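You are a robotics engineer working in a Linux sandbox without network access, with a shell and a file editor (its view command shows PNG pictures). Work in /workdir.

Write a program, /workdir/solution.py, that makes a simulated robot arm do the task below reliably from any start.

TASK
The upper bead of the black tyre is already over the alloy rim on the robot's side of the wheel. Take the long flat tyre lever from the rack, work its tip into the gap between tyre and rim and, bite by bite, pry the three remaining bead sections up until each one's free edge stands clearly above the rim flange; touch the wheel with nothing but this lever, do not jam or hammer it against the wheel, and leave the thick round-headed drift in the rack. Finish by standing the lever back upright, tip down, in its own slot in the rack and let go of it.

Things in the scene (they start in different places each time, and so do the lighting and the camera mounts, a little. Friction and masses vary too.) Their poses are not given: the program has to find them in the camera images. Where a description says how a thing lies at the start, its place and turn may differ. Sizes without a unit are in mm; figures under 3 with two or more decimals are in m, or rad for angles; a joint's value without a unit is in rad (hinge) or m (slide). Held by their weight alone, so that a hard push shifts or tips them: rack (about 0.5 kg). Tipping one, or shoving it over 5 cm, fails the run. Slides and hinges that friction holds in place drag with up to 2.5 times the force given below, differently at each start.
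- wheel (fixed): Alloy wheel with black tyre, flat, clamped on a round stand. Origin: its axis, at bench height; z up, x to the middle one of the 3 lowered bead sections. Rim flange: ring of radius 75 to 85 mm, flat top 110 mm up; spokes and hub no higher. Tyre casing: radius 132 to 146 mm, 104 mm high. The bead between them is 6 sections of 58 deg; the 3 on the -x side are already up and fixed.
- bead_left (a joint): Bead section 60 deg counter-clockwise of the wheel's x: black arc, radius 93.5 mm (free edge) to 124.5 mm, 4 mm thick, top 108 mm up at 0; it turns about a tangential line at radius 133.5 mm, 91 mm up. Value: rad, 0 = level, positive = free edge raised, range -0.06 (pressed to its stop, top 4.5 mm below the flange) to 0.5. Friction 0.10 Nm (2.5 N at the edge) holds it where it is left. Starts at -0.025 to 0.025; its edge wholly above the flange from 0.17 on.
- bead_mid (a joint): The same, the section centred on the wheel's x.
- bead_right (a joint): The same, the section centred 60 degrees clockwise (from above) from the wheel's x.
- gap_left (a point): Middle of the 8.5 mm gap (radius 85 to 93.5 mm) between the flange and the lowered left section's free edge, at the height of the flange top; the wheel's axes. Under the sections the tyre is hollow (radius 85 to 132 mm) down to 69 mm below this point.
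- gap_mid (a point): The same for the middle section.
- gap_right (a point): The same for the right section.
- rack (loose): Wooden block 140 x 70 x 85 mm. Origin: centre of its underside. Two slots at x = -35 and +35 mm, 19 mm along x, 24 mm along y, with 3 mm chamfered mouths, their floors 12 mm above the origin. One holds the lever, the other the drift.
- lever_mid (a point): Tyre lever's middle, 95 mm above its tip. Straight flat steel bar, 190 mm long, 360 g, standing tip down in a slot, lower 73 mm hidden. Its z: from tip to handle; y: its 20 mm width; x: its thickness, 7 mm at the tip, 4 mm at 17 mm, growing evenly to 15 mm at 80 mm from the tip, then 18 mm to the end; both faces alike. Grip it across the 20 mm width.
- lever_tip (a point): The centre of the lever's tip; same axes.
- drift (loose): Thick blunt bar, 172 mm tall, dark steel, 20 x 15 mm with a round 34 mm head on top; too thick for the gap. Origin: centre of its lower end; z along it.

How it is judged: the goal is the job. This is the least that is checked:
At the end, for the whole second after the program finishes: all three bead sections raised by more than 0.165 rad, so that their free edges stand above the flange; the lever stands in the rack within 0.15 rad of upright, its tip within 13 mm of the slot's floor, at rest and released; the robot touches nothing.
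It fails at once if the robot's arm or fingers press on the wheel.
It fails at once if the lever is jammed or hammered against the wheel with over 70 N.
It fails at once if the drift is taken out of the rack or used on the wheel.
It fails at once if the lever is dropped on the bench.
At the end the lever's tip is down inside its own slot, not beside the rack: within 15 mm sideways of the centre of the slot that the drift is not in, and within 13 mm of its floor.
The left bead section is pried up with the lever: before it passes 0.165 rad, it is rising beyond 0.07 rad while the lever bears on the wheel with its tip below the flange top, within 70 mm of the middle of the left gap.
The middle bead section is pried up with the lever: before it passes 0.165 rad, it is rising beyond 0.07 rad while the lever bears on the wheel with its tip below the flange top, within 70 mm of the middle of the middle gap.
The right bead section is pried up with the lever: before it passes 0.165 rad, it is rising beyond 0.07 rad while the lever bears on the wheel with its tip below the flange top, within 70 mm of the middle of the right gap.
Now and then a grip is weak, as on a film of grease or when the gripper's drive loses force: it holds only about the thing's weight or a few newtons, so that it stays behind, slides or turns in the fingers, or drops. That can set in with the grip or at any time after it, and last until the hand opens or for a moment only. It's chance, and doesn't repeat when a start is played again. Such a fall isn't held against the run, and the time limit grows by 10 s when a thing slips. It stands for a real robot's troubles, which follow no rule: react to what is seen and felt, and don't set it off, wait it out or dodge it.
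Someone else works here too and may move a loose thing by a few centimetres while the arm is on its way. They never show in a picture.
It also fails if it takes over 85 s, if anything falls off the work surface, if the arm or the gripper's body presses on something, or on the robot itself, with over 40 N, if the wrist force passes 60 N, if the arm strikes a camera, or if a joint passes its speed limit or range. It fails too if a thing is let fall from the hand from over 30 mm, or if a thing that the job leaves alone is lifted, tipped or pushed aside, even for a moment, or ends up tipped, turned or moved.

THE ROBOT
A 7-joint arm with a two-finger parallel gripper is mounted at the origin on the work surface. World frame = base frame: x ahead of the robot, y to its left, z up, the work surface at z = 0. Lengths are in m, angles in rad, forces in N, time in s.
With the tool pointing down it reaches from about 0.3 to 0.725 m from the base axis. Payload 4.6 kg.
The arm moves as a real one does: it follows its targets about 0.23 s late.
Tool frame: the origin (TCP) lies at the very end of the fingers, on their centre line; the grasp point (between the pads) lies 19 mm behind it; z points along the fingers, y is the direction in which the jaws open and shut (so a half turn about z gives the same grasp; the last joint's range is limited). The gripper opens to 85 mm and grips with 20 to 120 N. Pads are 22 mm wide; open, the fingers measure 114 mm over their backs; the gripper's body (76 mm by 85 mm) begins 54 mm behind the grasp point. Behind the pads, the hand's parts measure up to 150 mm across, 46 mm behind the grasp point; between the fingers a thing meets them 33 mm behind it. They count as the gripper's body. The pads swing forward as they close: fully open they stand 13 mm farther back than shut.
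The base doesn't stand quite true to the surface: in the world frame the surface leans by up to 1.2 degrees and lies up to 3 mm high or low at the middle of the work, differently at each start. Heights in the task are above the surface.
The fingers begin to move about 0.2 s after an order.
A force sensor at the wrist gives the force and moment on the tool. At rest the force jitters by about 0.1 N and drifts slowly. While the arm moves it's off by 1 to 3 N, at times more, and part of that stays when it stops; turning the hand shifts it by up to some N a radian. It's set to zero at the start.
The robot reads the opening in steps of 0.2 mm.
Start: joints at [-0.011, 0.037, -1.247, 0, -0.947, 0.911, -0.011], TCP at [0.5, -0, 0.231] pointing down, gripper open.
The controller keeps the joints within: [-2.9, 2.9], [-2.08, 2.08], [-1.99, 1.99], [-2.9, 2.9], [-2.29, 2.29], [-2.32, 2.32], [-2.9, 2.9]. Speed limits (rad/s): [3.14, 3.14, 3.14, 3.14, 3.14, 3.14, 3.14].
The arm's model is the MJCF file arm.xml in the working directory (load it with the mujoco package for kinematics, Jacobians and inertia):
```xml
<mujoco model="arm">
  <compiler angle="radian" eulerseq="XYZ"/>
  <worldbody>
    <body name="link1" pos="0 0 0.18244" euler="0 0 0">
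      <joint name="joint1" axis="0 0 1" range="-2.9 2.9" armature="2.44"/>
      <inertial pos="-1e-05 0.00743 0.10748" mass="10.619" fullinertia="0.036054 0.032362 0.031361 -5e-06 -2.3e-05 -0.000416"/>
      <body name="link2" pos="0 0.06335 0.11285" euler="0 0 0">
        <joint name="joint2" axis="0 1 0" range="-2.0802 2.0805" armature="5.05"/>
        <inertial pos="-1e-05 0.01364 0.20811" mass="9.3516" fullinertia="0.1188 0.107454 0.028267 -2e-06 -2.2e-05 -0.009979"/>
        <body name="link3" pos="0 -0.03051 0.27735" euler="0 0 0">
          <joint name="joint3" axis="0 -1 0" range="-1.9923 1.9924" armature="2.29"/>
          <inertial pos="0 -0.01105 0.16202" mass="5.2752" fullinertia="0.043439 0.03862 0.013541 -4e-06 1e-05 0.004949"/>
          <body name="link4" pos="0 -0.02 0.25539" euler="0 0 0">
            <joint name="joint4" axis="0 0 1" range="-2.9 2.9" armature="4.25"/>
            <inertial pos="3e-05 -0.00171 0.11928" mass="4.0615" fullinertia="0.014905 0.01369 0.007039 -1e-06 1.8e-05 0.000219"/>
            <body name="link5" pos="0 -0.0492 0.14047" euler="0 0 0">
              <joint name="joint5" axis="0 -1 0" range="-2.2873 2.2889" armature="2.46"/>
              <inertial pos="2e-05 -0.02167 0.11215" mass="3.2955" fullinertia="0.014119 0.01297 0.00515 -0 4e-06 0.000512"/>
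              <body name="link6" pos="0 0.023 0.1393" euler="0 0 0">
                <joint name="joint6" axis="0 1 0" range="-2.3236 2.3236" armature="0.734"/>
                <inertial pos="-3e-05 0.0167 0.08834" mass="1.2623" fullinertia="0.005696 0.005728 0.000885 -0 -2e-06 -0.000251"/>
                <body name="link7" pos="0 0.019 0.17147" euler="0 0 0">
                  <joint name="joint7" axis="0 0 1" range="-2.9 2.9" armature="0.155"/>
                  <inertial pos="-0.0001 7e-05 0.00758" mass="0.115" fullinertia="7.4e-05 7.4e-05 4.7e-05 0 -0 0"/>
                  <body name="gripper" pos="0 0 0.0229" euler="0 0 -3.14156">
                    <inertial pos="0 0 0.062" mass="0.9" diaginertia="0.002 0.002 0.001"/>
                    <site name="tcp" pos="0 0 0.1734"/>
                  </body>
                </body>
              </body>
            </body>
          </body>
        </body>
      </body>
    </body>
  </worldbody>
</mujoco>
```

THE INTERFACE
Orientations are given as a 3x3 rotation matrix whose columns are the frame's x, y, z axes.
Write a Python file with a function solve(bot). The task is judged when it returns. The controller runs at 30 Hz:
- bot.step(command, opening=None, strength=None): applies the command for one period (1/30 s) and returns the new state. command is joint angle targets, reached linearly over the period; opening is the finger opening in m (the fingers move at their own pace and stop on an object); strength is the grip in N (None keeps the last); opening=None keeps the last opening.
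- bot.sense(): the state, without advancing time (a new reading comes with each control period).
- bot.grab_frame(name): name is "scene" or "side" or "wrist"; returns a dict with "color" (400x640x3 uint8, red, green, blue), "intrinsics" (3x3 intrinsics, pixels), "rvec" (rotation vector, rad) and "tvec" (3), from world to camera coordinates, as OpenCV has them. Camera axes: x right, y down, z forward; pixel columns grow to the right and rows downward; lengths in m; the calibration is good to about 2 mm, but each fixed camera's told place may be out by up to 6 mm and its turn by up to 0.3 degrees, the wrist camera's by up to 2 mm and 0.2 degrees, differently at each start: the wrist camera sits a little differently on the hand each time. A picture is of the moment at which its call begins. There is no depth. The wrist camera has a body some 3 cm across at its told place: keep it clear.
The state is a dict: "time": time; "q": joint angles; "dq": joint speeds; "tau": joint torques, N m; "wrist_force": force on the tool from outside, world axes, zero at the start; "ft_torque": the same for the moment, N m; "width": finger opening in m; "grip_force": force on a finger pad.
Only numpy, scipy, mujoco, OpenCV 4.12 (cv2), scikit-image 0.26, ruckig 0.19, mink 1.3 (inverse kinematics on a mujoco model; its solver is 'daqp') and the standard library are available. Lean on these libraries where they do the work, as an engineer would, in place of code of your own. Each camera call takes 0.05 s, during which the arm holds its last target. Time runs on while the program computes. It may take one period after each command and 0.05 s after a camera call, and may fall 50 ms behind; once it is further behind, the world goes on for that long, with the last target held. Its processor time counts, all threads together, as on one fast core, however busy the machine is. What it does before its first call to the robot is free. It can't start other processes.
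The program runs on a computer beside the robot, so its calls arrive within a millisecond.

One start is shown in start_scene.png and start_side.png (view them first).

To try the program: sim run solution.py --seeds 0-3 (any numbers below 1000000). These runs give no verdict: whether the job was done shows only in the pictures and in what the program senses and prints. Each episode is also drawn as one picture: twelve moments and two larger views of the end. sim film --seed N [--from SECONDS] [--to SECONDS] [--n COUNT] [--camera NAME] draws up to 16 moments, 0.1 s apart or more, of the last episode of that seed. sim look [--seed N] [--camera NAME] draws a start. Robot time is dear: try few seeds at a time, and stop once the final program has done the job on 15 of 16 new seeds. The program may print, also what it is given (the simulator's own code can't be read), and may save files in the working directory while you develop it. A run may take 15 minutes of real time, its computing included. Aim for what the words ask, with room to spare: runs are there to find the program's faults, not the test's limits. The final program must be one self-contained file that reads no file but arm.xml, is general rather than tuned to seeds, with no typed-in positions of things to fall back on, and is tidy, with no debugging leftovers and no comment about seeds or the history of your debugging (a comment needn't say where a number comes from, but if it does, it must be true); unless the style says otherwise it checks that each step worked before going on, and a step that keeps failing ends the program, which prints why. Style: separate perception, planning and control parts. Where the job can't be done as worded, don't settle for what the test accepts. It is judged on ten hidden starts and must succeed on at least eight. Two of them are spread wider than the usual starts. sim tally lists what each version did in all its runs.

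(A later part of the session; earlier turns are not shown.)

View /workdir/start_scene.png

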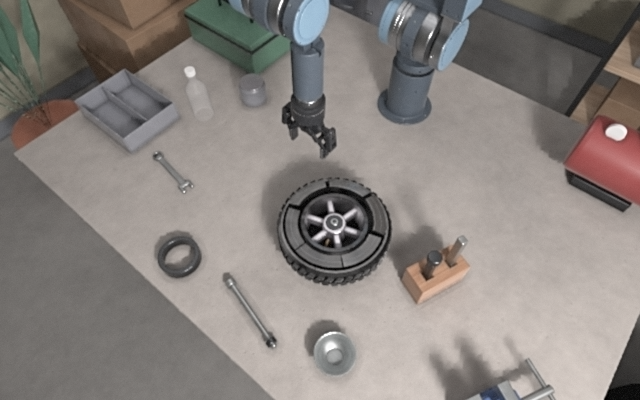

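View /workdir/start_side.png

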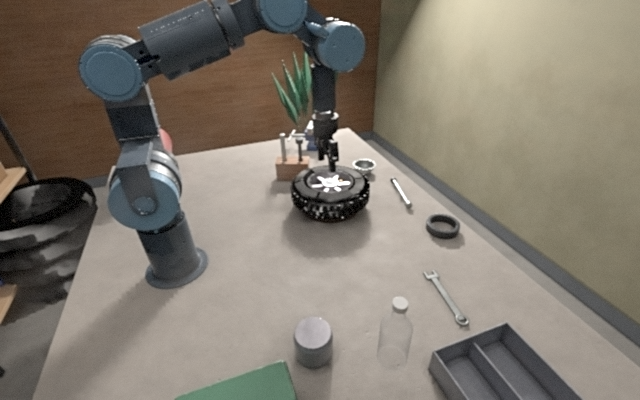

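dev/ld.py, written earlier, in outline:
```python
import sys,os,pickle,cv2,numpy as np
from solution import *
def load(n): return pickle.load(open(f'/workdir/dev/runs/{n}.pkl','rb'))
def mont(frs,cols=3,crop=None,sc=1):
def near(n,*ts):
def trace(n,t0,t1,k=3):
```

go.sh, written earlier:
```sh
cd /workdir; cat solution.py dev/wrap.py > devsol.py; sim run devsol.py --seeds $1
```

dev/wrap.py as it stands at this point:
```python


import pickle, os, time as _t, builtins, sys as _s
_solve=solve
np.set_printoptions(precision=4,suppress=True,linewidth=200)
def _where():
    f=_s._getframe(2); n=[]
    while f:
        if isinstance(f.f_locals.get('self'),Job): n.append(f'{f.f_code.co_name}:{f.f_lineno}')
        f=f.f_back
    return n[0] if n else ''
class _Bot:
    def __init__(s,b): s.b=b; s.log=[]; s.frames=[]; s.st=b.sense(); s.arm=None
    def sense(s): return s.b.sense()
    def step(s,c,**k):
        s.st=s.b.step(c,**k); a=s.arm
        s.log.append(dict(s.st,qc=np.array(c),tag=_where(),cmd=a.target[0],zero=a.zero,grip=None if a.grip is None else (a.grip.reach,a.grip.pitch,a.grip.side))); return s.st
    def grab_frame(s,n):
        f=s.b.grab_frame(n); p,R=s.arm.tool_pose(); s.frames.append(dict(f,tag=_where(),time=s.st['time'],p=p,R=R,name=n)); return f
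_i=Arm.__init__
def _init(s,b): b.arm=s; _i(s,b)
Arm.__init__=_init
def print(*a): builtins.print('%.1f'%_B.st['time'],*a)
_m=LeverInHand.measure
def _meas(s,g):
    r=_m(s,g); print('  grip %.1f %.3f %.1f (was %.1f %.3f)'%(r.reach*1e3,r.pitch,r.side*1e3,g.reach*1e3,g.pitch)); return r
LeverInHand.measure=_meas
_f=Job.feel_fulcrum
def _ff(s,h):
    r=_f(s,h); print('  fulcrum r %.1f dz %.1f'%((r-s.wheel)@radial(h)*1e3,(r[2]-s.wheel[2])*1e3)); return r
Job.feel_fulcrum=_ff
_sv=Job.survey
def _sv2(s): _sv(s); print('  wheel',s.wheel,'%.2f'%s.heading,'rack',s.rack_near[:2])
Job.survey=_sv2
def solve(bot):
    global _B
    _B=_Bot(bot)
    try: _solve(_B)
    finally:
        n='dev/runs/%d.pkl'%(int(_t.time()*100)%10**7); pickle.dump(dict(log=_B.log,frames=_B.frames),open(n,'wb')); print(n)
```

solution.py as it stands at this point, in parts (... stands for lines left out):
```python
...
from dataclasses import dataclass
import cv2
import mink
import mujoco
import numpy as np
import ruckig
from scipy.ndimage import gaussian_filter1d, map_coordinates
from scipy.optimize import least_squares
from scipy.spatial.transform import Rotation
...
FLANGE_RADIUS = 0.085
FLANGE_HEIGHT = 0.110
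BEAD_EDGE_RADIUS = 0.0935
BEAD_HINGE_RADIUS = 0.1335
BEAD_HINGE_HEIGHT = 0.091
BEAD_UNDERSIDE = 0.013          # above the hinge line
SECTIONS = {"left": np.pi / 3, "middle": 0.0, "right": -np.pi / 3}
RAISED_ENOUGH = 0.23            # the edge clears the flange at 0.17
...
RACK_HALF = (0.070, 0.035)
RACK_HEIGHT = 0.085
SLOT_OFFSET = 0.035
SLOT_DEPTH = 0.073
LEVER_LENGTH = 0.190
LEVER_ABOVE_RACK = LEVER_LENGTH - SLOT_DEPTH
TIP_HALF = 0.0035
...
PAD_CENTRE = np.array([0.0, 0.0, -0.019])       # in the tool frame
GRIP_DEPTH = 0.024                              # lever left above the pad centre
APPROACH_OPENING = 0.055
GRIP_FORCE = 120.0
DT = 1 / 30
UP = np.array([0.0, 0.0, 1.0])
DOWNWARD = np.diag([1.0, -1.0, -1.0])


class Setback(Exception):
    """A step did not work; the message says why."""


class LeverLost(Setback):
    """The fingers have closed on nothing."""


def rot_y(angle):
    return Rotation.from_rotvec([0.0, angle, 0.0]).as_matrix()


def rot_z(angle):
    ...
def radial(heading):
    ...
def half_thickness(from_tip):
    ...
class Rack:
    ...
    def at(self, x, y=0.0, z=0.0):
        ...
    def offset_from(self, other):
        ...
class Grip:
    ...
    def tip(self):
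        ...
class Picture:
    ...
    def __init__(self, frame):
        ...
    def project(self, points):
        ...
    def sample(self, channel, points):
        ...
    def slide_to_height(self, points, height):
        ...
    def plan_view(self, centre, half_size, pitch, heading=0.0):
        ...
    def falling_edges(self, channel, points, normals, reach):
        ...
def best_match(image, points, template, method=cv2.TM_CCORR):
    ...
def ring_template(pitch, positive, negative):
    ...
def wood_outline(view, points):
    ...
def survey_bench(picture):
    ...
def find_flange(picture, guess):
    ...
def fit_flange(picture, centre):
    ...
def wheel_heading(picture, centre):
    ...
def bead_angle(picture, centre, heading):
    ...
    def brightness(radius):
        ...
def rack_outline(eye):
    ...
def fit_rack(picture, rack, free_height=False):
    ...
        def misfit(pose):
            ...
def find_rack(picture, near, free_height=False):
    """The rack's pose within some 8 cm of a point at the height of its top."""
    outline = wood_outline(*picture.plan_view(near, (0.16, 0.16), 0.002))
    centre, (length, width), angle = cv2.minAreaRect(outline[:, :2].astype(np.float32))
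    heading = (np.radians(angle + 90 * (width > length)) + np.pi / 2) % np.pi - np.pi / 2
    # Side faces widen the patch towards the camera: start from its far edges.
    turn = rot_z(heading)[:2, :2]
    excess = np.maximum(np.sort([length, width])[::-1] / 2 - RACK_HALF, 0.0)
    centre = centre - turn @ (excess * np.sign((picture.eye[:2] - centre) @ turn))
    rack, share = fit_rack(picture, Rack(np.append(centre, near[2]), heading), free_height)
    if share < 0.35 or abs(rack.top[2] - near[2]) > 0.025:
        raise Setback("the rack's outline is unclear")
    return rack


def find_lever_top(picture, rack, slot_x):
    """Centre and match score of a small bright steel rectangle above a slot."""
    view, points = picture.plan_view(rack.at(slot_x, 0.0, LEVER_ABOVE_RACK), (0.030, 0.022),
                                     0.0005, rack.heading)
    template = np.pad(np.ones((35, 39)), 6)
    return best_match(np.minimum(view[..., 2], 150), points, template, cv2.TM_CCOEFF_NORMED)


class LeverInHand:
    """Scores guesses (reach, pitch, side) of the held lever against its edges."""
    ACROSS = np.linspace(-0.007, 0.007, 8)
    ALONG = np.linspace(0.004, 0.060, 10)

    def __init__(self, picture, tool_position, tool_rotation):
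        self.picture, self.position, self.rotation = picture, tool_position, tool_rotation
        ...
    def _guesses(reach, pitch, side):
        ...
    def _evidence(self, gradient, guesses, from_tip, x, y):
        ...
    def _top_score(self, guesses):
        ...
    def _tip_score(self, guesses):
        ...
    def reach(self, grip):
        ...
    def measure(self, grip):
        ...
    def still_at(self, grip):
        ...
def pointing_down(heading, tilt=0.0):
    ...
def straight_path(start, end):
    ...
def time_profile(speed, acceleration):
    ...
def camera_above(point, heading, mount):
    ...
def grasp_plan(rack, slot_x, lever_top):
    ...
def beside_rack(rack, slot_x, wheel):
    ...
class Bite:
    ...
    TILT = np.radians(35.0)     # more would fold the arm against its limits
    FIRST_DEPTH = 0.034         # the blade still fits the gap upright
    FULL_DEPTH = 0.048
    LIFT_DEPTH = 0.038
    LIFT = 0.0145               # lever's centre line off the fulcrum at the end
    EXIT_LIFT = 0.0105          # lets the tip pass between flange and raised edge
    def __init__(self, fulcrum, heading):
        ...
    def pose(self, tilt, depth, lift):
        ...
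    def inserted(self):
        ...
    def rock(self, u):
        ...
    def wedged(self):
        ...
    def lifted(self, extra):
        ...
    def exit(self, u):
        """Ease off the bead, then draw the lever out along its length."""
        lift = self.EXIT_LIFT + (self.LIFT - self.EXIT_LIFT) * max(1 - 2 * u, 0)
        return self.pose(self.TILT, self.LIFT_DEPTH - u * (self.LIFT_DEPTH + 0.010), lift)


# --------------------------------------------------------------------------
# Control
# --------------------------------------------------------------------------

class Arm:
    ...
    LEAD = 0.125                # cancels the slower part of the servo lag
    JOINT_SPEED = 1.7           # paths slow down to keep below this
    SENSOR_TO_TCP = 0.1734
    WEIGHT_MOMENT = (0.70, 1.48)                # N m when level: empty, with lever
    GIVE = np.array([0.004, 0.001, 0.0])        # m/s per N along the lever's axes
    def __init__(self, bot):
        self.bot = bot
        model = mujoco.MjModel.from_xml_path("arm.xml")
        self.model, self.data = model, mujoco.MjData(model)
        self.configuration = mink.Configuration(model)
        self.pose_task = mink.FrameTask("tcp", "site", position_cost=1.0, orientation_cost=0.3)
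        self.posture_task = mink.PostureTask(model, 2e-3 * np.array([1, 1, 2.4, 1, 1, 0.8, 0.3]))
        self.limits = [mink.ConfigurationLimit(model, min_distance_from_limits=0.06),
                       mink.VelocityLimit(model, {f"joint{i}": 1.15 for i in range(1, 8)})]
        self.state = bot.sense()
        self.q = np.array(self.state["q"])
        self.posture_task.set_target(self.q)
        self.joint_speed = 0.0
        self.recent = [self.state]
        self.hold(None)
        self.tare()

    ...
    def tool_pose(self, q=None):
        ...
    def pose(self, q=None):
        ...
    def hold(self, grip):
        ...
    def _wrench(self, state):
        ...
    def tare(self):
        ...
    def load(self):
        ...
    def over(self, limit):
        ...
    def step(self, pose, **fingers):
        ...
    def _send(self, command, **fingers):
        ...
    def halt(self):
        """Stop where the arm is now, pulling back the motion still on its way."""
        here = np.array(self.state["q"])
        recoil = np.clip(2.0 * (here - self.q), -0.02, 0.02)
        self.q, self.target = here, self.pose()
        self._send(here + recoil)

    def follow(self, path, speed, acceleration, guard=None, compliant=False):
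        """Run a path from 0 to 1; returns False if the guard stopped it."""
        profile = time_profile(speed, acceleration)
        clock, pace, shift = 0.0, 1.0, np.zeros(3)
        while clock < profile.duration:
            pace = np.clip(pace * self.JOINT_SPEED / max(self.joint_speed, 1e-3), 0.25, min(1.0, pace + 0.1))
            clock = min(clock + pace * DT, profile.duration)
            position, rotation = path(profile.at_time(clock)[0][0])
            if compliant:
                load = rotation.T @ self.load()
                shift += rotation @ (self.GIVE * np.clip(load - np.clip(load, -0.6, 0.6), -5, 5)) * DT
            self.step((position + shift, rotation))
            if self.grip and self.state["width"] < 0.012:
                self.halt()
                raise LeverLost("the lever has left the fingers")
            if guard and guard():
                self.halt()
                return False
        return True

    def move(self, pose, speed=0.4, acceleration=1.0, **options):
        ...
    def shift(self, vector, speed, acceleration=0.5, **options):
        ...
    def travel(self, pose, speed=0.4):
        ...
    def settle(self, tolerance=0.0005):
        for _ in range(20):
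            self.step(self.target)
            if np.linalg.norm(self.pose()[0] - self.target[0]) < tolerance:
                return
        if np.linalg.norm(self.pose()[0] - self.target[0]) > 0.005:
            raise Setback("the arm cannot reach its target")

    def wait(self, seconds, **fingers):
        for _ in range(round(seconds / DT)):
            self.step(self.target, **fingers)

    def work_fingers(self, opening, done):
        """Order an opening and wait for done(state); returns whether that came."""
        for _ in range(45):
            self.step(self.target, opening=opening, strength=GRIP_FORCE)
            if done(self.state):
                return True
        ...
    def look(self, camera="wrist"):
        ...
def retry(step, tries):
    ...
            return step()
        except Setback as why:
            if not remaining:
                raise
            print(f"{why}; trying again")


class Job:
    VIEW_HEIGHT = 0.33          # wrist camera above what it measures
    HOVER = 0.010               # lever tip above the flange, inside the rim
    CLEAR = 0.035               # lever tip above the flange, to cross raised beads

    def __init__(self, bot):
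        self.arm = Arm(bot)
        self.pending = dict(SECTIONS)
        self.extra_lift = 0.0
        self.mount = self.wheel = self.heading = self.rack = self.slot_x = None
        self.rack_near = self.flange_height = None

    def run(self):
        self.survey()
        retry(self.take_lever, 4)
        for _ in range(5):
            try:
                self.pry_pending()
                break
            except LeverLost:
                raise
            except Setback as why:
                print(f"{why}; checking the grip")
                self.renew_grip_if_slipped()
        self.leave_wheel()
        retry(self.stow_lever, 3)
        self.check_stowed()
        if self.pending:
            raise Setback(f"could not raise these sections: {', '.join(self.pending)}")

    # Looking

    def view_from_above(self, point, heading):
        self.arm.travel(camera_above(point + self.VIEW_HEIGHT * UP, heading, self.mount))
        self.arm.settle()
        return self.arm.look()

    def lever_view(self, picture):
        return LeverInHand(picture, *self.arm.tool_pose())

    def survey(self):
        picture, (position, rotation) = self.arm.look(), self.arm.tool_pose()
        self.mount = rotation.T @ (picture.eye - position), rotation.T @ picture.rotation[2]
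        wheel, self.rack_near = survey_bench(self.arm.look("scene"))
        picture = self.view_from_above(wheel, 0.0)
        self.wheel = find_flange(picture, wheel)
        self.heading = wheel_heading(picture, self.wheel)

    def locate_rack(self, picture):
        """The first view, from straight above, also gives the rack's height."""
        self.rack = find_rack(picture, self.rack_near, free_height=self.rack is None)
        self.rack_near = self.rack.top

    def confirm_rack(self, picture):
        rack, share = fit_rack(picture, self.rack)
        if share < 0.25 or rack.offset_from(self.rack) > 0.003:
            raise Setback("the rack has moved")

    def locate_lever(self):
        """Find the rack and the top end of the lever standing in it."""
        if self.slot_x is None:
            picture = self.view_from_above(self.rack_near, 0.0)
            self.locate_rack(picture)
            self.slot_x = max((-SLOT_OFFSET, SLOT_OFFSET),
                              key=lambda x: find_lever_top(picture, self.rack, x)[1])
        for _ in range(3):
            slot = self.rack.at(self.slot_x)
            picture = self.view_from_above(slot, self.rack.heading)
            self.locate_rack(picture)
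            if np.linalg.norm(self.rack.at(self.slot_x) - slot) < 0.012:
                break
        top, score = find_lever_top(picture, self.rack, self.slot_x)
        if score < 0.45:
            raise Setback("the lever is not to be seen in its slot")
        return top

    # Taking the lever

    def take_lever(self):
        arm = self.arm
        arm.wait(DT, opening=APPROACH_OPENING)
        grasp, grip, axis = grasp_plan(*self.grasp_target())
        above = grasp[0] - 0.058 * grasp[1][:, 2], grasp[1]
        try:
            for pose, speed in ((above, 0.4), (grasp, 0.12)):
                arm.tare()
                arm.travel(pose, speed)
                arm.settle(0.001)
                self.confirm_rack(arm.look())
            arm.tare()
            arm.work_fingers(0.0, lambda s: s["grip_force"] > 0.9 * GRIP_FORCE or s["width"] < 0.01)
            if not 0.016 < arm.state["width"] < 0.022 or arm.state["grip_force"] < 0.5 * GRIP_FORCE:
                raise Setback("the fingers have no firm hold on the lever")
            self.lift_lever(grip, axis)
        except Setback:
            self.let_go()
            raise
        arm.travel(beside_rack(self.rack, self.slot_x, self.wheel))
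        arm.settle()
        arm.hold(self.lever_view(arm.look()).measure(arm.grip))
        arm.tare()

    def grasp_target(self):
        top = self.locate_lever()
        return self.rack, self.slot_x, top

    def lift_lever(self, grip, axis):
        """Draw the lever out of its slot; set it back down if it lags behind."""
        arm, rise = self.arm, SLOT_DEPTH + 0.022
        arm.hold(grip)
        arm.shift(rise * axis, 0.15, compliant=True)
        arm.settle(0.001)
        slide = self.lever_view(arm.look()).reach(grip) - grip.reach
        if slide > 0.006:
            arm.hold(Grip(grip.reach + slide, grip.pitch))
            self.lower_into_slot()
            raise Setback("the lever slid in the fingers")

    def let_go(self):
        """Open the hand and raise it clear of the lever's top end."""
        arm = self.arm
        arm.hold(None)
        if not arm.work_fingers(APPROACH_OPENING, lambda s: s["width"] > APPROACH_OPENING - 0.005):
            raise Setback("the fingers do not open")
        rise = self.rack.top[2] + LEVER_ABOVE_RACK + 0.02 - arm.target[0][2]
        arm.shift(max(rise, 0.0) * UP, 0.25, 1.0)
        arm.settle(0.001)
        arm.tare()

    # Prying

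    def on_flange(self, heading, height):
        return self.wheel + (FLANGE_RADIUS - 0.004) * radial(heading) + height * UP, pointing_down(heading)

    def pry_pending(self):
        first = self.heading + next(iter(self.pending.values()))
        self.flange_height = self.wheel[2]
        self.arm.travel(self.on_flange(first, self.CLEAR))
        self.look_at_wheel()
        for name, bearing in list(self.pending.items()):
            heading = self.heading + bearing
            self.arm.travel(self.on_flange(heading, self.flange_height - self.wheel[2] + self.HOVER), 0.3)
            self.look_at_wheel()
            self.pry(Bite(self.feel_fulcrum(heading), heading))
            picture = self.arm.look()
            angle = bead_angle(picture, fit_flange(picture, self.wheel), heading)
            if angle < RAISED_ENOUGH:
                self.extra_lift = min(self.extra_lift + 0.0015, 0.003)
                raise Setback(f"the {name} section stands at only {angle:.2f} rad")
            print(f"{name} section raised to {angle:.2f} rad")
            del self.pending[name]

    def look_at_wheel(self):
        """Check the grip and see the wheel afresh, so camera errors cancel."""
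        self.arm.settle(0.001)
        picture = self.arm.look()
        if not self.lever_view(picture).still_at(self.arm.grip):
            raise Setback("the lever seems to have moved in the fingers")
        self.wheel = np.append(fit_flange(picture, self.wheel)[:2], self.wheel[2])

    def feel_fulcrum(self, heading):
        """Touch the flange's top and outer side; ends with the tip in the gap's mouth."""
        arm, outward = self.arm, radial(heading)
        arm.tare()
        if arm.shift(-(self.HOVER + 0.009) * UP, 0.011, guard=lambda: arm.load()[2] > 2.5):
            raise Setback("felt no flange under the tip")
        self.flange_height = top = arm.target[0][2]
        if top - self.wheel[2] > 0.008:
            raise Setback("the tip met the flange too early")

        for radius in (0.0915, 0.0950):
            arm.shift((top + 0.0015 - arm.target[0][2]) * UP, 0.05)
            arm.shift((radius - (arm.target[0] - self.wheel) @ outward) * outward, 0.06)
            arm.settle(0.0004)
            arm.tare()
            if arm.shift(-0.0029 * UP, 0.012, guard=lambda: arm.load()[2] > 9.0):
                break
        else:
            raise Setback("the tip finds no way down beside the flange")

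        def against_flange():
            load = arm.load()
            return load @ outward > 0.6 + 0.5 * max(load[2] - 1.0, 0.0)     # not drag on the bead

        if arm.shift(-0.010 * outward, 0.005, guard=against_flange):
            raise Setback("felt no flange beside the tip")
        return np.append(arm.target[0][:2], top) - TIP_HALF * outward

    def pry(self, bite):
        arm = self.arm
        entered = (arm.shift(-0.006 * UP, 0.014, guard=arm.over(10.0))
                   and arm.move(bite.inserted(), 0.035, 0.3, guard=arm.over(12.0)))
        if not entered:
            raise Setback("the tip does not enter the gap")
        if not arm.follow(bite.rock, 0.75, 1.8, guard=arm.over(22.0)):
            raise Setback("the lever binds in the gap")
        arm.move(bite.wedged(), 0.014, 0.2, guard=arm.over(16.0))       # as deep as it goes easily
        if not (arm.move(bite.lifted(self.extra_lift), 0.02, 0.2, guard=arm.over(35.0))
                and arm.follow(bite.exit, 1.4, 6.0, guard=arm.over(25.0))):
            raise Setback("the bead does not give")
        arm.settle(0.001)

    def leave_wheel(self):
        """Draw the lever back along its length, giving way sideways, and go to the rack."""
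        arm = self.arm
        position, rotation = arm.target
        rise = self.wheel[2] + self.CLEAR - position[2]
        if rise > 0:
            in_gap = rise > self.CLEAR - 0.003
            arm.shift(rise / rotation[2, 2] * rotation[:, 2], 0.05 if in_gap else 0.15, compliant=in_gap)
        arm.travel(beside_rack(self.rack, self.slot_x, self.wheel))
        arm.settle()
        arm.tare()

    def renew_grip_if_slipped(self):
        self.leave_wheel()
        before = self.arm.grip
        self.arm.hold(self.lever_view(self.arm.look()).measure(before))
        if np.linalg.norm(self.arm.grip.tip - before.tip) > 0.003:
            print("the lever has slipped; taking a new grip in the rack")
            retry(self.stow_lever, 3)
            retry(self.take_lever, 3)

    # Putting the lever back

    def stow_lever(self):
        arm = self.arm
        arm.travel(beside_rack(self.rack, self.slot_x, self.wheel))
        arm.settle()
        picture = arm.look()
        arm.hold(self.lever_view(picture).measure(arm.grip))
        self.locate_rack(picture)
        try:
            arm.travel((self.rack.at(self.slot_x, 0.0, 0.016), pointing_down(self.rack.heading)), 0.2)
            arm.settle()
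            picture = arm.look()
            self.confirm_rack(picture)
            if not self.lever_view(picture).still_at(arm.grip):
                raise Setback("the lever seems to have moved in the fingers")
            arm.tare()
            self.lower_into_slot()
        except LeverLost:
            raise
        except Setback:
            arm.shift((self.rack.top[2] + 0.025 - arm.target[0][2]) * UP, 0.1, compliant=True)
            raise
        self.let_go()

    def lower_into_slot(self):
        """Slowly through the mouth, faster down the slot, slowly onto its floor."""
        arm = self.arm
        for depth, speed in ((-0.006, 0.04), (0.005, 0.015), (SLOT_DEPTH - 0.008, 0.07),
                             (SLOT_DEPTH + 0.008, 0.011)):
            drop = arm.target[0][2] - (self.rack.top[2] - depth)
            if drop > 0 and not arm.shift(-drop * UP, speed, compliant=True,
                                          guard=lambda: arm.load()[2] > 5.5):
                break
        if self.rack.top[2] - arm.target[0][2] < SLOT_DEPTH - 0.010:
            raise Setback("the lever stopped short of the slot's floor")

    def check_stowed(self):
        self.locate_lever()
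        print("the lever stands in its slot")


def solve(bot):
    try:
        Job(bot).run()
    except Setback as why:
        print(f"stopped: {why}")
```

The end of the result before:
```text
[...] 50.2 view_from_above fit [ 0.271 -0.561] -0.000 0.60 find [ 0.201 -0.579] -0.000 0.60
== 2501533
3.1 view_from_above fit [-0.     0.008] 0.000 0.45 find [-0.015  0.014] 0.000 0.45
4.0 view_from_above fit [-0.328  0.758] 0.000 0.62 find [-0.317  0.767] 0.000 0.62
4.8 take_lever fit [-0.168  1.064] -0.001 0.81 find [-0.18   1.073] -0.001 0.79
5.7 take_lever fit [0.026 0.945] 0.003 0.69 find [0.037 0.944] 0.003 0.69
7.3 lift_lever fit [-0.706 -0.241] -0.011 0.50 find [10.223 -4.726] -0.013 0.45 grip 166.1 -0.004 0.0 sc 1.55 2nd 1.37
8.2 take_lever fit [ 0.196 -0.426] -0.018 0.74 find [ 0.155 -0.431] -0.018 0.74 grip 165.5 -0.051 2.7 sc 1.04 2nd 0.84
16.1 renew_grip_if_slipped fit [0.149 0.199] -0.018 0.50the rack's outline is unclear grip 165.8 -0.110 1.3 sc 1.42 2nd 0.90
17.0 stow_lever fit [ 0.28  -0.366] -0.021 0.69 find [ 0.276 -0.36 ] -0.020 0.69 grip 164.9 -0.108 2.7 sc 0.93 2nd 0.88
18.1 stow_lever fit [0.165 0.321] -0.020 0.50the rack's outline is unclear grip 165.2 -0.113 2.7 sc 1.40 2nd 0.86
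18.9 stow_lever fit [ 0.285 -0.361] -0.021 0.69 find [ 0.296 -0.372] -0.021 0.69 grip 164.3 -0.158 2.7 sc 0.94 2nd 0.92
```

```bash
cd /workdir/dev; python -c "
from ld import *
trace(2501533,5.6,16.2,9)
mont(near(2504807,2.9)+near(2501533,3.1)+near(2501533,10.1))
print([(round(f['time'],1),f['tag']) for f in load(2501533)['frames']])"
```

View /workdir/m.png

```text
5.60 take_lever:679 [614.3 359.7 165.4] [-0.4 -0.1  2.9] [-0.1 -0.   0.4] w 54.9 g 0
5.95 take_lever:683 [614.7 359.8 162.5] [-0.   0.  -0.1] [ 0.  -0.1 -0.7] w 51.5 g 0
6.25 lift_lever:703 [605.8 363.5  16. ] [0.3 0.1 0. ] [-0.6  1.  -2.6] w 18.6 g 117
6.55 lift_lever:703 [605.1 363.1  27. ] [ -1.7   0.1 -12. ] [ 0.  -0.1  3.5] w 19.3 g 64
6.85 lift_lever:703 [608.  362.8  69.6] [ -1.3   0.8 -14.2] [ 0.  -0.1  2.2] w 19.3 g 63
7.15 lift_lever:703 [610.3 362.1 106.5] [-0.4  0.7 -3.6] [ 0.  -0.   1.4] w 19.3 g 63
7.50 take_lever:690 [609.9 360.8 110.9] [ 1.5  4.3 -2.6] [ 0.  -0.2  2.9] w 19.3 g 63
7.80 take_lever:690 [594.7 326.6 131.4] [ 7.8 16.9 -9.4] [ 0. -0.  2.] w 19.3 g 63
8.10 take_lever:691 [581.  296.5 149.2] [0.2 0.1 0.7] [0.  0.1 1.6] w 19.3 g 63
8.45 pry_pending:730 [519.7 318.4 128.2] [-1.9  9.5 -1.1] [-0.1 -0.4  1.1] w 19.3 g 63
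8.75 pry_pending:730 [534.2 260.7 131.5] [-3.5 26.2 -1. ] [ 0.2 -0.1  1.8] w 19.3 g 63
9.05 pry_pending:730 [548.3 182.9 134.4] [-5.3 21.2 -1.2] [ 0.2 -0.1  0. ] w 19.3 g 63
9.35 pry_pending:730 [563.4 114.1 137.3] [-5.1 20.4 -1.2] [ 0.3 -0.1 -0.3] w 19.3 g 63
9.65 pry_pending:730 [578.3  48.5 140. ] [-4.2 19.4 -1.3] [ 0.2 -0.   0.1] w 18.6 g 119
9.95 pry_pending:730 [589.6   6.6 142.4] [ 2.3 -0.4  0.2] [-0.   0.2  0.4] w 18.6 g 119
10.30 pry_pending:734 [587.2   6.5 142.1] [-0.1 -0.6 -0.1] [ 0.2 -0.   1. ] w 18.6 g 119
10.60 pry_pending:734 [588.1   7.6 129.5] [0.2 1.7 9.3] [0.2 0.  0.9] w 18.6 g 119
10.95 feel_fulcrum:757 [587.7   6.1 116.8] [-0.3  0.4  0.1] [ 0.1 -0.  -0.8] w 18.6 g 119
11.25 feel_fulcrum:757 [588.3   5.7 114.9] [ 0.3 -0.1  1.4] [ 0.1  0.  -0.5] w 18.6 g 119
11.55 feel_fulcrum:757 [588.1   5.7 111.2] [ 0.1 -0.   1.1] [ 0.1  0.  -0.9] w 18.6 g 119
11.85 feel_fulcrum:757 [588.    5.7 107.9] [ 0. -0.  1.] [ 0.1 -0.  -1. ] w 18.6 g 119
12.15 feel_fulcrum:757 [588.    5.7 104.6] [-0.  0.  1.] [ 0.1  0.  -0.6] w 18.6 g 119
12.45 feel_fulcrum:757 [588.    5.7 101.3] [0. 0. 1.] [ 0.1 -0.  -0.6] w 18.6 g 119
12.75 leave_wheel:802 [587.9   5.7  98.3] [-0.1  0.  -0.2] [ 0.1 -0.  -0.6] w 18.6 g 119
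13.05 leave_wheel:802 [587.4   4.8 105.2] [-0.6 -0.9 -5.8] [ 0.   0.1 -0.4] w 18.6 g 119
13.35 leave_wheel:802 [587.9   5.4 121. ] [-0.1 -0.4 -5. ] [ 0.1 -0.   0.2] w 18.6 g 119
13.65 leave_wheel:802 [588.    5.7 136.5] [ 0.  -0.1 -4.1] [ 0.1 -0.  -0.7] w 18.6 g 119
13.95 leave_wheel:803 [588.1   6.  142.7] [ 0.2 -2.3  0.4] [-0.   0.1 -0.5] w 18.6 g 119
14.25 leave_wheel:803 [588.2  39.5 143.7] [  1.6 -22.7   0.2] [-0.2  0.3 -0.9] w 18.6 g 119
14.55 leave_wheel:803 [585.7 108.3 145.5] [  0.7 -17.7   0.7] [-0.1 -0.1  0. ] w 18.6 g 119
14.85 leave_wheel:803 [583.  165.6 145.8] [ -0.6 -16.3  -0.2] [0.1 0.  0. ] w 18.6 g 119
15.15 leave_wheel:803 [581.4 221.1 146.7] [ -0.8 -18.3  -0.6] [ 0.4 -0.  -1. ] w 18.6 g 119
15.45 leave_wheel:803 [578.3 276.4 146.8] [ -2.7 -13.2  -1.6] [-0.6  0.1 -0.6] w 18.6 g 119
15.75 leave_wheel:804 [580.8 298.1 149.2] [0.  1.8 0.7] [ 0.1 -0.  -0.5] w 18.6 g 119
16.05 leave_wheel:804 [580.3 296.8 148.4] [-0.5  0.5 -0.1] [ 0.1  0.  -0.8] w 18.6 g 119
[(0.0, 'survey:635'), (0.0, 'survey:637'), (1.1, 'view_from_above:629'), (3.1, 'view_from_above:629'), (4.0, 'view_from_above:629'), (4.8, 'take_lever:681'), (5.7, 'take_lever:681'), (7.3, 'lift_lever:705'), (8.2, 'take_lever:692'), (10.2, 'look_at_wheel:748'), (10.8, 'look_at_wheel:748'), (16.1, 'renew_grip_if_slipped:810'), (17.0, 'stow_lever:822'), (18.1, 'stow_lever:822'), (18.9, 'stow_lever:822')]
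```

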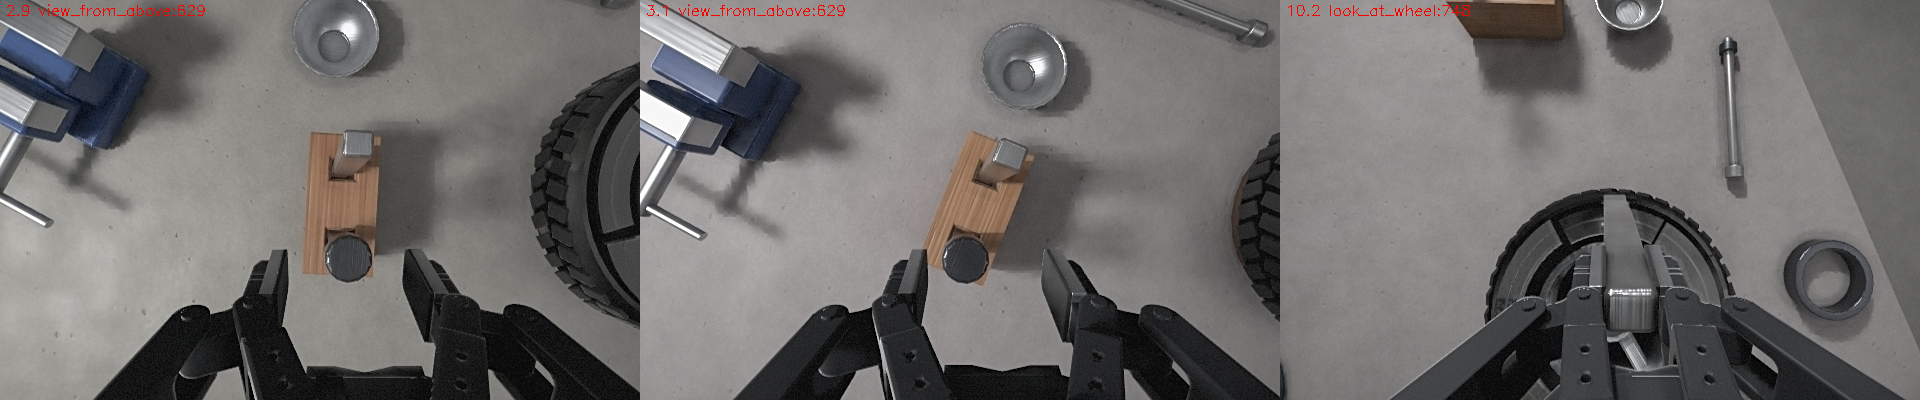

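```bash
cd /workdir; python - <<'E'
s=open('solution.py').read()
def rep(a,b):
    global s
    assert s.count(a)==1,(s.count(a),a); s=s.replace(a,b)
rep('''class LeverLost(Setback):
    """The fingers have closed on nothing."""
''','''class WeakGrip(Setback):
    """The fingers press on the lever with less than the force ordered."""


class LeverLost(Setback):
    """The fingers have closed on nothing."""
''')
rep("share < 0.35 or","share < 0.3 or")
a=s.index('class LeverInHand'); b=s.index('# ----',a)
s=s[:a]+'''class HandView:
    """A wrist picture that scores guesses (reach, pitch, side) of the held lever."""
    ACROSS = np.linspace(-0.007, 0.007, 8)
    ALONG = np.linspace(0.004, 0.060, 10)

    def __init__(self, picture, tool_position, tool_rotation):
        self.picture, self.position, self.rotation = picture, tool_position, tool_rotation
        smooth = cv2.GaussianBlur(picture.rgb, (0, 0), 0.6)
        self.du = cv2.Sobel(smooth, -1, 1, 0, scale=1 / 8)
        self.dv = cv2.Sobel(smooth, -1, 0, 1, scale=1 / 8)

    def _evidence(self, gradient, guesses, from_tip, x, y):
        """0 to 1: how clearly an edge runs through these points of the lever."""
        reach, pitch, side = guesses.T[..., None]
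        sin, cos, z = np.sin(pitch), np.cos(pitch), reach - from_tip
        local = np.stack(np.broadcast_arrays(z * sin + x * cos, side + y, z * cos - x * sin), -1)
        pixels = self.picture.project(self.position + (PAD_CENTRE + local) @ self.rotation.T)
        values = cv2.remap(gradient, pixels.astype(np.float32), None, cv2.INTER_LINEAR)
        strength = np.abs(values.mean(1)).mean(1)
        return strength / (strength + 2.5)

    def top_score(self, guesses):
        return (self._evidence(self.dv, guesses, LEVER_LENGTH, -0.0085, self.ACROSS)
                + 0.5 * self._evidence(self.dv, guesses, LEVER_LENGTH - 0.0005, 0.0085, self.ACROSS))

    def tip_score(self, guesses):
        score = self._evidence(self.dv, guesses, 0.0, TIP_HALF, self.ACROSS)
        for y in (-0.0097, 0.0097):     # the long edges run up to the tip and stop there
            score += 0.5 * self._evidence(self.du, guesses, self.ALONG, half_thickness(self.ALONG), y)
            score -= 0.35 * self._evidence(self.du, guesses, -0.005 - self.ALONG, TIP_HALF, y)
        return score


def grip_guesses(reach, pitch, side):
    return np.stack(np.meshgrid(reach, pitch, side), -1).reshape(-1, 3)


def measure_reach(views, grip):
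    """Pad centre to tip, from the lever's top end alone."""
    guesses = grip_guesses(np.arange(0.155, 0.205, 0.0003), grip.pitch, grip.side)
    score = np.mean([view.top_score(guesses) for view in views], axis=0)
    return guesses[(score + 0.1 * (np.abs(guesses[:, 0] - grip.reach) < 0.003)).argmax(), 0]


def measure_grip(views, expected):
    """The grip that fits all views: the lever's edges stay put while backgrounds change."""
    grip, pitches = expected, np.arange(-0.27, 0.45, 0.004)     # beyond, the fingers hide the tip
    for _ in range(2):
        guesses = grip_guesses(measure_reach(views, grip), pitches, np.linspace(-0.004, 0.004, 13))
        score = np.mean([view.tip_score(guesses) for view in views], axis=0)
        grip = Grip(*guesses[(score + 0.08 * (np.abs(guesses[:, 1] - expected.pitch) < 0.025)).argmax()])
        pitches = grip.pitch + np.linspace(-0.06, 0.06, 81)
    return grip


def lever_unmoved(view, grip):
    """Whether the lever's top end still shows where the grip says it is."""
    guesses = grip_guesses(grip.reach + np.linspace(-0.0015, 0.0015, 11), grip.pitch, grip.side)
    return view.top_score(guesses).max() > 0.8


'''+s[b:]
rep('''        return self.pose(self.TILT, self.LIFT_DEPTH - u * (self.LIFT_DEPTH + 0.010), lift)
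''','''        return self.pose(self.TILT, self.LIFT_DEPTH - u * (self.LIFT_DEPTH + 0.010), lift)

    def upright_from(self, pose):
        """The pose in which a lever caught mid-bite stands upright and loose in the gap."""
        depth = (pose[0] - self.fulcrum) @ pose[1][:, 2]
        return self.pose(0.0, min(depth, self.FIRST_DEPTH), TIP_HALF + 0.0012)
''')
rep('''        self.joint_speed = 0.0
''','''        self.joint_speed = 0.0
        self.needs_firm_grip = False
''')
rep('''            if self.grip and self.state["width"] < 0.012:
                self.halt()
                raise LeverLost("the lever has left the fingers")
            if guard and guard():
                self.halt()
                return False
        return True
''','''            self._check_grip()
            if guard and guard():
                self.halt()
                return False
        return True

    def _check_grip(self):
        if self.grip and self.state["width"] < 0.012:
            self.halt()
            raise LeverLost("the lever has left the fingers")
        if self.needs_firm_grip and max(s["grip_force"] for s in self.recent[-2:]) < 0.75 * GRIP_FORCE:
            self.needs_firm_grip = False
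            self.halt()
            raise WeakGrip("the grip has gone weak")
''')
rep('''        recoil = np.clip(2.0 * (here - self.q), -0.02, 0.02)
''','''        lag = here - self.q
        recoil = lag * min(2.0, 0.01 / max(np.abs(lag).max(), 1e-9))
''')
a=s.index('class Job:'); b=s.index('def solve')
s=s[:a]+'''class Job:
    VIEW_HEIGHT = 0.33          # wrist camera above what it measures
    HOVER = 0.010               # lever tip above the flange, inside the rim
    CLEAR = 0.035               # lever tip above the flange, to cross raised beads

    def __init__(self, bot):
        self.arm = Arm(bot)
        self.pending = dict(SECTIONS)
        self.views = []         # of the lever in the hand, since it was last loaded
        self.bite = None        # while the tip is in the gap
        self.extra_lift = 0.0
        self.mount = self.wheel = self.heading = None
        self.rack_near = self.rack = self.slot_x = None

    def run(self):
        self.survey()
        for _ in range(5):
            if self.arm.grip is None:
                retry(self.take_lever, 4)
            try:
                self.pry_pending()
                self.leave_wheel()
                break
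            except LeverLost:
                raise
            except Setback as why:
                print(f"{why}; backing off")
                slipped = self.back_off()
                if slipped or isinstance(why, WeakGrip):
                    retry(self.stow_lever, 4)
                if not self.pending:
                    break
        if self.arm.grip:
            retry(self.stow_lever, 4)
        retry(self.locate_lever, 2)
        print("the lever stands in its slot")
        if self.pending:
            raise Setback(f"could not raise these sections: {', '.join(self.pending)}")

    # Looking

    def view_from_above(self, point, heading):
        self.arm.travel(camera_above(point + self.VIEW_HEIGHT * UP, heading, self.mount))
        self.arm.settle()
        return self.arm.look()

    def view_with_lever(self):
        """Come to rest and take a wrist picture, kept as a view of the lever too."""
        self.arm.settle(0.001)
        picture = self.arm.look()
        self.views = self.views[-2:] + [HandView(picture, *self.arm.tool_pose())]
        return picture

    def update_grip(self):
        """Measure the lever in the hand; returns how far its tip is from where it was."""
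        before = self.arm.grip
        self.arm.hold(measure_grip(self.views, before))
        return np.linalg.norm(self.arm.grip.tip - before.tip)

    def confirm_grip(self):
        if not lever_unmoved(self.views[-1], self.arm.grip):
            self.views = self.views[-1:]
            raise Setback("the lever seems to have moved in the fingers")

    def survey(self):
        picture, (position, rotation) = self.arm.look(), self.arm.tool_pose()
        self.mount = rotation.T @ (picture.eye - position), rotation.T @ picture.rotation[2]
        wheel, self.rack_near = survey_bench(self.arm.look("scene"))
        picture = self.view_from_above(wheel, 0.0)
        self.wheel = find_flange(picture, wheel)
        self.heading = wheel_heading(picture, self.wheel)

    def locate_rack(self, picture):
        """The first view, from straight above, also gives the rack's height."""
        self.rack = find_rack(picture, self.rack_near, free_height=self.rack is None)
        self.rack_near = self.rack.top

    def confirm_rack(self, picture):
        rack, share = fit_rack(picture, self.rack)
        if share < 0.25 or rack.offset_from(self.rack) > 0.003:
            raise Setback("the rack has moved")

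    def locate_lever(self):
        """Find the rack and the top end of the lever standing in it."""
        if self.slot_x is None:
            picture = self.view_from_above(self.rack_near - [0.02, 0.0, 0.0], 0.0)
            self.locate_rack(picture)
            self.slot_x = max((-SLOT_OFFSET, SLOT_OFFSET),
                              key=lambda x: find_lever_top(picture, self.rack, x)[1])
        for _ in range(3):
            slot = self.rack.at(self.slot_x)
            picture = self.view_from_above(slot, self.rack.heading)
            self.locate_rack(picture)
            if np.linalg.norm(self.rack.at(self.slot_x) - slot) < 0.012:
                break
        top, score = find_lever_top(picture, self.rack, self.slot_x)
        if score < 0.45:
            raise Setback("the lever is not to be seen in its slot")
        return top

    # Taking the lever

    def take_lever(self):
        arm, top = self.arm, self.locate_lever()
        grasp, grip, axis = grasp_plan(self.rack, self.slot_x, top)
        above = grasp[0] - 0.058 * grasp[1][:, 2], grasp[1]
        arm.step(arm.target, opening=APPROACH_OPENING)
        try:
            for pose, speed in ((above, 0.4), (grasp, 0.12)):
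                arm.tare()
                arm.travel(pose, speed)
                arm.settle(0.001)
                self.confirm_rack(arm.look())
            arm.tare()
            arm.work_fingers(0.0, lambda s: s["grip_force"] > 0.9 * GRIP_FORCE or s["width"] < 0.01)
            if not 0.016 < arm.state["width"] < 0.022 or arm.state["grip_force"] < 0.75 * GRIP_FORCE:
                raise Setback("the fingers have no firm hold on the lever")
            self.lift_lever(grip, axis)
        except Setback:
            self.let_go()
            raise

    def lift_lever(self, grip, axis):
        """Draw the lever out of its slot; set it back down if it is not firmly held."""
        arm = self.arm
        arm.hold(grip)
        arm.needs_firm_grip, self.views = True, []
        try:
            arm.shift((SLOT_DEPTH + 0.022) * axis, 0.15, compliant=True)
            self.view_with_lever()
            if measure_reach(self.views, grip) > grip.reach + 0.005:
                raise Setback("the lever slid in the fingers")
        except LeverLost:
            raise
        except Setback:
            arm.needs_firm_grip = False
            self.view_with_lever()
            arm.hold(Grip(measure_reach(self.views[-1:], grip), grip.pitch))
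            self.lower_into_slot()
            raise

    def let_go(self):
        """Open the hand and raise it clear of the lever's top end."""
        arm = self.arm
        arm.hold(None)
        arm.needs_firm_grip = False
        if not arm.work_fingers(APPROACH_OPENING, lambda s: s["width"] > APPROACH_OPENING - 0.005):
            raise Setback("the fingers do not open")
        rise = self.rack.top[2] + LEVER_ABOVE_RACK + 0.02 - arm.target[0][2]
        arm.shift(max(rise, 0.0) * UP, 0.25, 1.0)
        arm.settle(0.001)
        arm.tare()

    # Prying

    def on_flange(self, heading, height):
        return self.wheel + (FLANGE_RADIUS - 0.004) * radial(heading) + height * UP, pointing_down(heading)

    def pry_pending(self):
        arm = self.arm
        arm.needs_firm_grip = True
        if not self.over_wheel():
            arm.travel(beside_rack(self.rack, self.slot_x, self.wheel))
            self.view_with_lever()
            arm.tare()
        arm.travel(self.on_flange(self.heading + next(iter(self.pending.values())), self.CLEAR))
        self.view_with_lever()
        self.confirm_grip()
        if self.update_grip() > 0.012:
            raise WeakGrip("the lever has slipped on the way")
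        level = self.wheel[2]
        for name, bearing in list(self.pending.items()):
            heading = self.heading + bearing
            arm.travel(self.on_flange(heading, level - self.wheel[2] + self.HOVER), 0.3)
            picture = self.view_with_lever()
            self.confirm_grip()
            # Seen with the hand turned as it will work, the camera's errors cancel.
            self.wheel[:2] = fit_flange(picture, self.wheel)[:2]
            self.bite = Bite(self.feel_fulcrum(heading), heading)
            level = self.bite.fulcrum[2]
            self.pry(self.bite)
            self.bite, self.views = None, []
            picture = self.view_with_lever()
            angle = bead_angle(picture, fit_flange(picture, self.wheel), heading)
            if angle < RAISED_ENOUGH:
                self.extra_lift = min(self.extra_lift + 0.0015, 0.003)
                raise Setback(f"the {name} section stands at only {angle:.2f} rad")
            print(f"{name} section raised to {angle:.2f} rad")
            del self.pending[name]

    def over_wheel(self):
        return np.linalg.norm((self.arm.target[0] - self.wheel)[:2]) < 0.16

    def feel_fulcrum(self, heading):
        """Touch the flange's top and outer side; ends with the tip in the gap's mouth."""
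        arm, outward = self.arm, radial(heading)
        arm.tare()
        if arm.shift(-(self.HOVER + 0.009) * UP, 0.011, guard=lambda: arm.load()[2] > 2.5):
            raise Setback("felt no flange under the tip")
        top = arm.target[0][2]
        if top - self.wheel[2] > 0.008:
            raise Setback("the tip met the flange too early")

        for radius in (0.0915, 0.0950):
            arm.shift((top + 0.0015 - arm.target[0][2]) * UP, 0.05)
            arm.shift((radius - (arm.target[0] - self.wheel) @ outward) * outward, 0.06)
            arm.settle(0.0004)
            arm.tare()
            if arm.shift(-0.0029 * UP, 0.012, guard=lambda: arm.load()[2] > 9.0):
                break
        else:
            raise Setback("the tip finds no way down beside the flange")

        def against_flange():
            load = arm.load()
            return load @ outward > 0.6 + 0.5 * max(load[2] - 1.0, 0.0)     # not drag on the bead

        if arm.shift(-0.010 * outward, 0.005, guard=against_flange):
            raise Setback("felt no flange beside the tip")
        return np.append(arm.target[0][:2], top) - TIP_HALF * outward

    def pry(self, bite):
        arm = self.arm
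        entered = (arm.shift(-0.006 * UP, 0.014, guard=arm.over(10.0))
                   and arm.move(bite.inserted(), 0.035, 0.3, guard=arm.over(12.0)))
        if not entered:
            raise Setback("the tip does not enter the gap")
        if not arm.follow(bite.rock, 0.75, 1.8, guard=arm.over(22.0)):
            raise Setback("the lever binds in the gap")
        arm.move(bite.wedged(), 0.014, 0.2, guard=arm.over(16.0))       # as deep as it goes easily
        if not (arm.move(bite.lifted(self.extra_lift), 0.02, 0.2, guard=arm.over(35.0))
                and arm.follow(bite.exit, 1.4, 6.0, guard=arm.over(25.0))):
            raise Setback("the bead does not give")

    def leave_wheel(self):
        self.arm.travel(self.on_flange(self.tip_heading(), self.CLEAR), 0.3)
        self.view_with_lever()
        self.confirm_grip()

    def tip_heading(self):
        x_axis = self.arm.target[1][:, 0]
        return np.arctan2(x_axis[1], x_axis[0])

    def back_off(self):
        """Gently get the lever upright and free; returns whether it has slipped."""
        arm = self.arm
        arm.needs_firm_grip = False
        if self.bite:
            arm.move(self.bite.upright_from(arm.target), 0.10, 0.3, compliant=True, guard=arm.over(30.0))
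        self.bite, self.views = None, []
        position, upright = arm.target[0], pointing_down(self.tip_heading())
        if self.over_wheel():
            height = self.wheel[2] + self.CLEAR + 0.012
            stops = np.append(position[:2], height), np.append(self.wheel[:2], height + 0.01)
        else:
            beside = beside_rack(self.rack, self.slot_x, self.wheel)[0]
            stops = np.append(position[:2], max(position[2], beside[2])), beside + 0.01 * UP
        for stop in stops:
            if not arm.move((stop, upright), 0.15, 0.35, compliant=True, guard=arm.over(20.0)):
                raise Setback("the lever is caught")
            self.view_with_lever()
            arm.tare()
        return self.update_grip() > 0.004

    # Putting the lever back

    def stow_lever(self):
        arm = self.arm
        arm.needs_firm_grip = False
        beside = beside_rack(self.rack, self.slot_x, self.wheel)
        if self.over_wheel() and arm.target[0][2] < self.wheel[2] + self.CLEAR - 0.003:
            arm.shift((self.wheel[2] + self.CLEAR - arm.target[0][2]) * UP, 0.15)
        arm.travel(beside)
        picture = self.view_with_lever()
        arm.tare()
        self.update_grip()
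        self.locate_rack(picture)
        above = self.rack.at(self.slot_x, 0.0, 0.016), pointing_down(self.rack.heading)
        try:
            arm.travel(above, 0.2)
            self.confirm_rack(self.view_with_lever())
            self.confirm_grip()
            arm.tare()
            self.lower_into_slot()
        except LeverLost:
            raise
        except Setback:
            arm.shift((self.rack.top[2] + 0.045 - arm.target[0][2]) * UP, 0.1, compliant=True)
            raise
        self.let_go()

    def lower_into_slot(self):
        """Slowly through the mouth, faster down the slot, slowly onto its floor."""
        arm = self.arm
        for depth, speed in ((-0.006, 0.04), (0.005, 0.015), (SLOT_DEPTH - 0.008, 0.07),
                             (SLOT_DEPTH + 0.008, 0.011)):
            drop = arm.target[0][2] - (self.rack.top[2] - depth)
            if drop > 0 and not arm.shift(-drop * UP, speed, compliant=True,
                                          guard=lambda: arm.load()[2] > 5.5):
                break
        if self.rack.top[2] - arm.target[0][2] < SLOT_DEPTH - 0.010:
            raise Setback("the lever stopped short of the slot's floor")


'''+s[b:]
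rep('''    def wait(self, seconds, **fingers):
        for _ in range(round(seconds / DT)):
            self.step(self.target, **fingers)

''','')
open('solution.py','w').write(s)
w=open('dev/wrap.py').read()
a=w.index('_m=LeverInHand'); b=w.index('_f=Job')
w=w[:a]+'''_m=measure_grip
def measure_grip(v,g):
    r=_m(v,g); print('  grip %.1f %.3f %.1f (was %.1f %.3f) n=%d'%(r.reach*1e3,r.pitch,r.side*1e3,g.reach*1e3,g.pitch,len(v))); return r
'''+w[b:]
w=w.replace("return n[0] if n else ''","return next((x for x in n if not x.startswith('view_')),'')")
w=w.replace("pickle.dump(dict(log=_B.log,frames=_B.frames),open(n,'wb')); print(n)","pickle.dump(dict(log=_B.log,frames=_B.frames),open(n,'wb')); print(n)").replace("int(_t.time()*100)%10**7","int(_t.time()*1000)%10**7")
open('dev/wrap.py','w').write(w)
E
cd dev; python -c "
from ld import *
for n in (2504807,2505152):
    D=load(n); print(min(l['grip_force'] for l in D['log'] if l['grip']))
    for f in D['frames']:
        g=[l for l in D['log'] if l['time']<=f['time']+1e-6]
        if g and g[-1]['grip']:
            g=Grip(*g[-1]['grip']); V=HandView(Picture(f),f['p'],f['R']); G=grip_guesses(g.reach+np.linspace(-.0015,.0015,11),g.pitch,g.side)
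            print(f['tag'][:6],'%.2f'%V.top_score(G).max(),end=' | ')
    print()
"; cd ..; sh go.sh 2-7 | grep -v drawn
```

```text
116.73956751823425
lift_l 1.16 | take_l 1.07 | look_a 1.26 | look_a 1.34 | pry_pe 1.29 | look_a 1.03 | pry_pe 1.34 | look_a 1.32 | pry_pe 1.29 | stow_l 1.09 | stow_l 1.12 | stow_l 1.12 | stow_l 1.19 | 
116.86038494110107
lift_l 1.38 | take_l 1.37 | look_a 1.26 | look_a 1.30 | pry_pe 1.29 | look_a 1.28 | pry_pe 1.14 | look_a 1.22 | pry_pe 1.31 | stow_l 1.37 | stow_l 1.38 | 
seed 2: ran (51.33 s)
  peaks (forces smoothed over 0.04 s; joint_speed as a share of its limit): {'wrist_N': 15.99, 'joint_speed': 0.59}
  printed:
    1.1   wheel [ 0.5583 -0.0686  0.1073] 0.16 rack [0.5891 0.3883]
    9.8   grip 165.5 -0.046 0.0 (was 166.0 -0.059) n=3
    12.8   fulcrum r 87.1 dz 2.6
    18.9 left section raised to 0.31 rad
    23.1   fulcrum r 87.0 dz 1.8
    29.9 middle section raised to 0.36 rad
    34.2   fulcrum r 86.4 dz 0.6
    41.0 right section raised to 0.42 rad
    43.9   grip 165.8 -0.051 -0.7 (was 165.5 -0.046) n=3
    50.0 the lever stands in its slot
    50.0 dev/runs/5324788.pkl
seed 3: ran (51.5 s)
  peaks (forces smoothed over 0.04 s; joint_speed as a share of its limit): {'wrist_N': 16.04, 'joint_speed': 0.55}
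  printed:
    1.0   wheel [ 0.5173 -0.1048  0.1077] -0.28 rack [0.3816 0.3657]
    9.7   grip 166.1 -0.030 -0.7 (was 166.0 -0.038) n=3
    12.9   fulcrum r 85.9 dz 1.5
    19.1 left section raised to 0.29 rad
    23.4   fulcrum r 85.7 dz 1.4
    29.7 middle section raised to 0.33 rad
    34.2   fulcrum r 85.2 dz -0.1
    41.0 right section raised to 0.36 rad
    44.0   grip 165.2 -0.027 -0.7 (was 166.1 -0.030) n=3
    50.1 the lever stands in its slot
    50.1 dev/runs/5319214.pkl
seed 4: ran (65.28 s)
  peaks (forces smoothed over 0.04 s; joint_speed as a share of its limit): {'wrist_N': 16.89, 'joint_speed': 0.56}
  printed:
    1.0   wheel [ 0.5691 -0.1318  0.1116] -0.54 rack [0.5938 0.3325]
    9.6   grip 168.8 -0.052 0.7 (was 166.0 -0.042) n=3
    13.6   fulcrum r 84.6 dz -3.8
    19.9 the left section stands at only 0.22 rad; backing off
    22.8   grip 168.5 -0.034 1.3 (was 168.8 -0.052) n=2
    23.6   grip 169.7 -0.034 0.7 (was 168.5 -0.034) n=3
    27.1   fulcrum r 87.7 dz -4.7
    34.0 left section raised to 0.25 rad
    38.0   fulcrum r 87.4 dz -4.5
    44.3 middle section raised to 0.33 rad
    48.3   fulcrum r 87.3 dz -3.4
    54.7 right section raised to 0.26 rad
    57.5   grip 168.5 -0.055 1.3 (was 169.7 -0.034) n=3
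    63.9 the lever stands in its slot
    63.9 dev/runs/5335948.pkl
seed 5: ran (50.53 s)
  peaks (forces smoothed over 0.04 s; joint_speed as a share of its limit): {'wrist_N': 15.38, 'joint_speed': 0.57}
  printed:
    1.0   wheel [ 0.5296 -0.0478  0.1069] 0.06 rack [0.4408 0.2624]
    9.1   grip 166.7 -0.059 0.0 (was 166.0 -0.063) n=3
    12.3   fulcrum r 85.9 dz 1.7
    18.4 left section raised to 0.23 rad
    22.9   fulcrum r 85.7 dz 0.5
    29.1 middle section raised to 0.32 rad
    33.7   fulcrum r 85.4 dz -0.8
    40.5 right section raised to 0.32 rad
    43.0   grip 166.4 -0.058 0.0 (was 166.7 -0.059) n=3
    49.2 the lever stands in its slot
    49.2 dev/runs/5317838.pkl
seed 6: ran (41.67 s)
  peaks (forces smoothed over 0.04 s; joint_speed as a share of its limit): {'wrist_N': 8.15, 'joint_speed': 0.56}
  printed:
    0.9   wheel [0.5209 0.0122 0.114 ] -0.01 rack [0.5442 0.3591]
    12.0 the lever slid in the fingers; trying again
    21.5 the lever slid in the fingers; trying again
    30.9 the lever slid in the fingers; trying again
    40.4 stopped: the lever slid in the fingers
    40.4 dev/runs/5375055.pkl
seed 7: ran (56.5 s)
  peaks (forces smoothed over 0.04 s; joint_speed as a share of its limit): {'wrist_N': 16.87, 'joint_speed': 0.56}
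  printed:
    0.9   wheel [0.4801 0.0212 0.1113] -0.08 rack [0.5124 0.2991]
    7.4 the grip has gone weak; trying again
    13.7   grip 170.0 -0.052 -1.3 (was 166.0 -0.042) n=3
    17.4   fulcrum r 84.8 dz -1.9
    23.7 left section raised to 0.29 rad
    28.4   fulcrum r 84.3 dz -2.9
    34.8 middle section raised to 0.25 rad
    39.7   fulcrum r 83.7 dz -4.4
    46.1 right section raised to 0.29 rad
    48.5   grip 170.0 -0.051 -0.7 (was 170.0 -0.052) n=3
    55.1 the lever stands in its slot
    55.1 dev/runs/5397474.pkl
6 run
```

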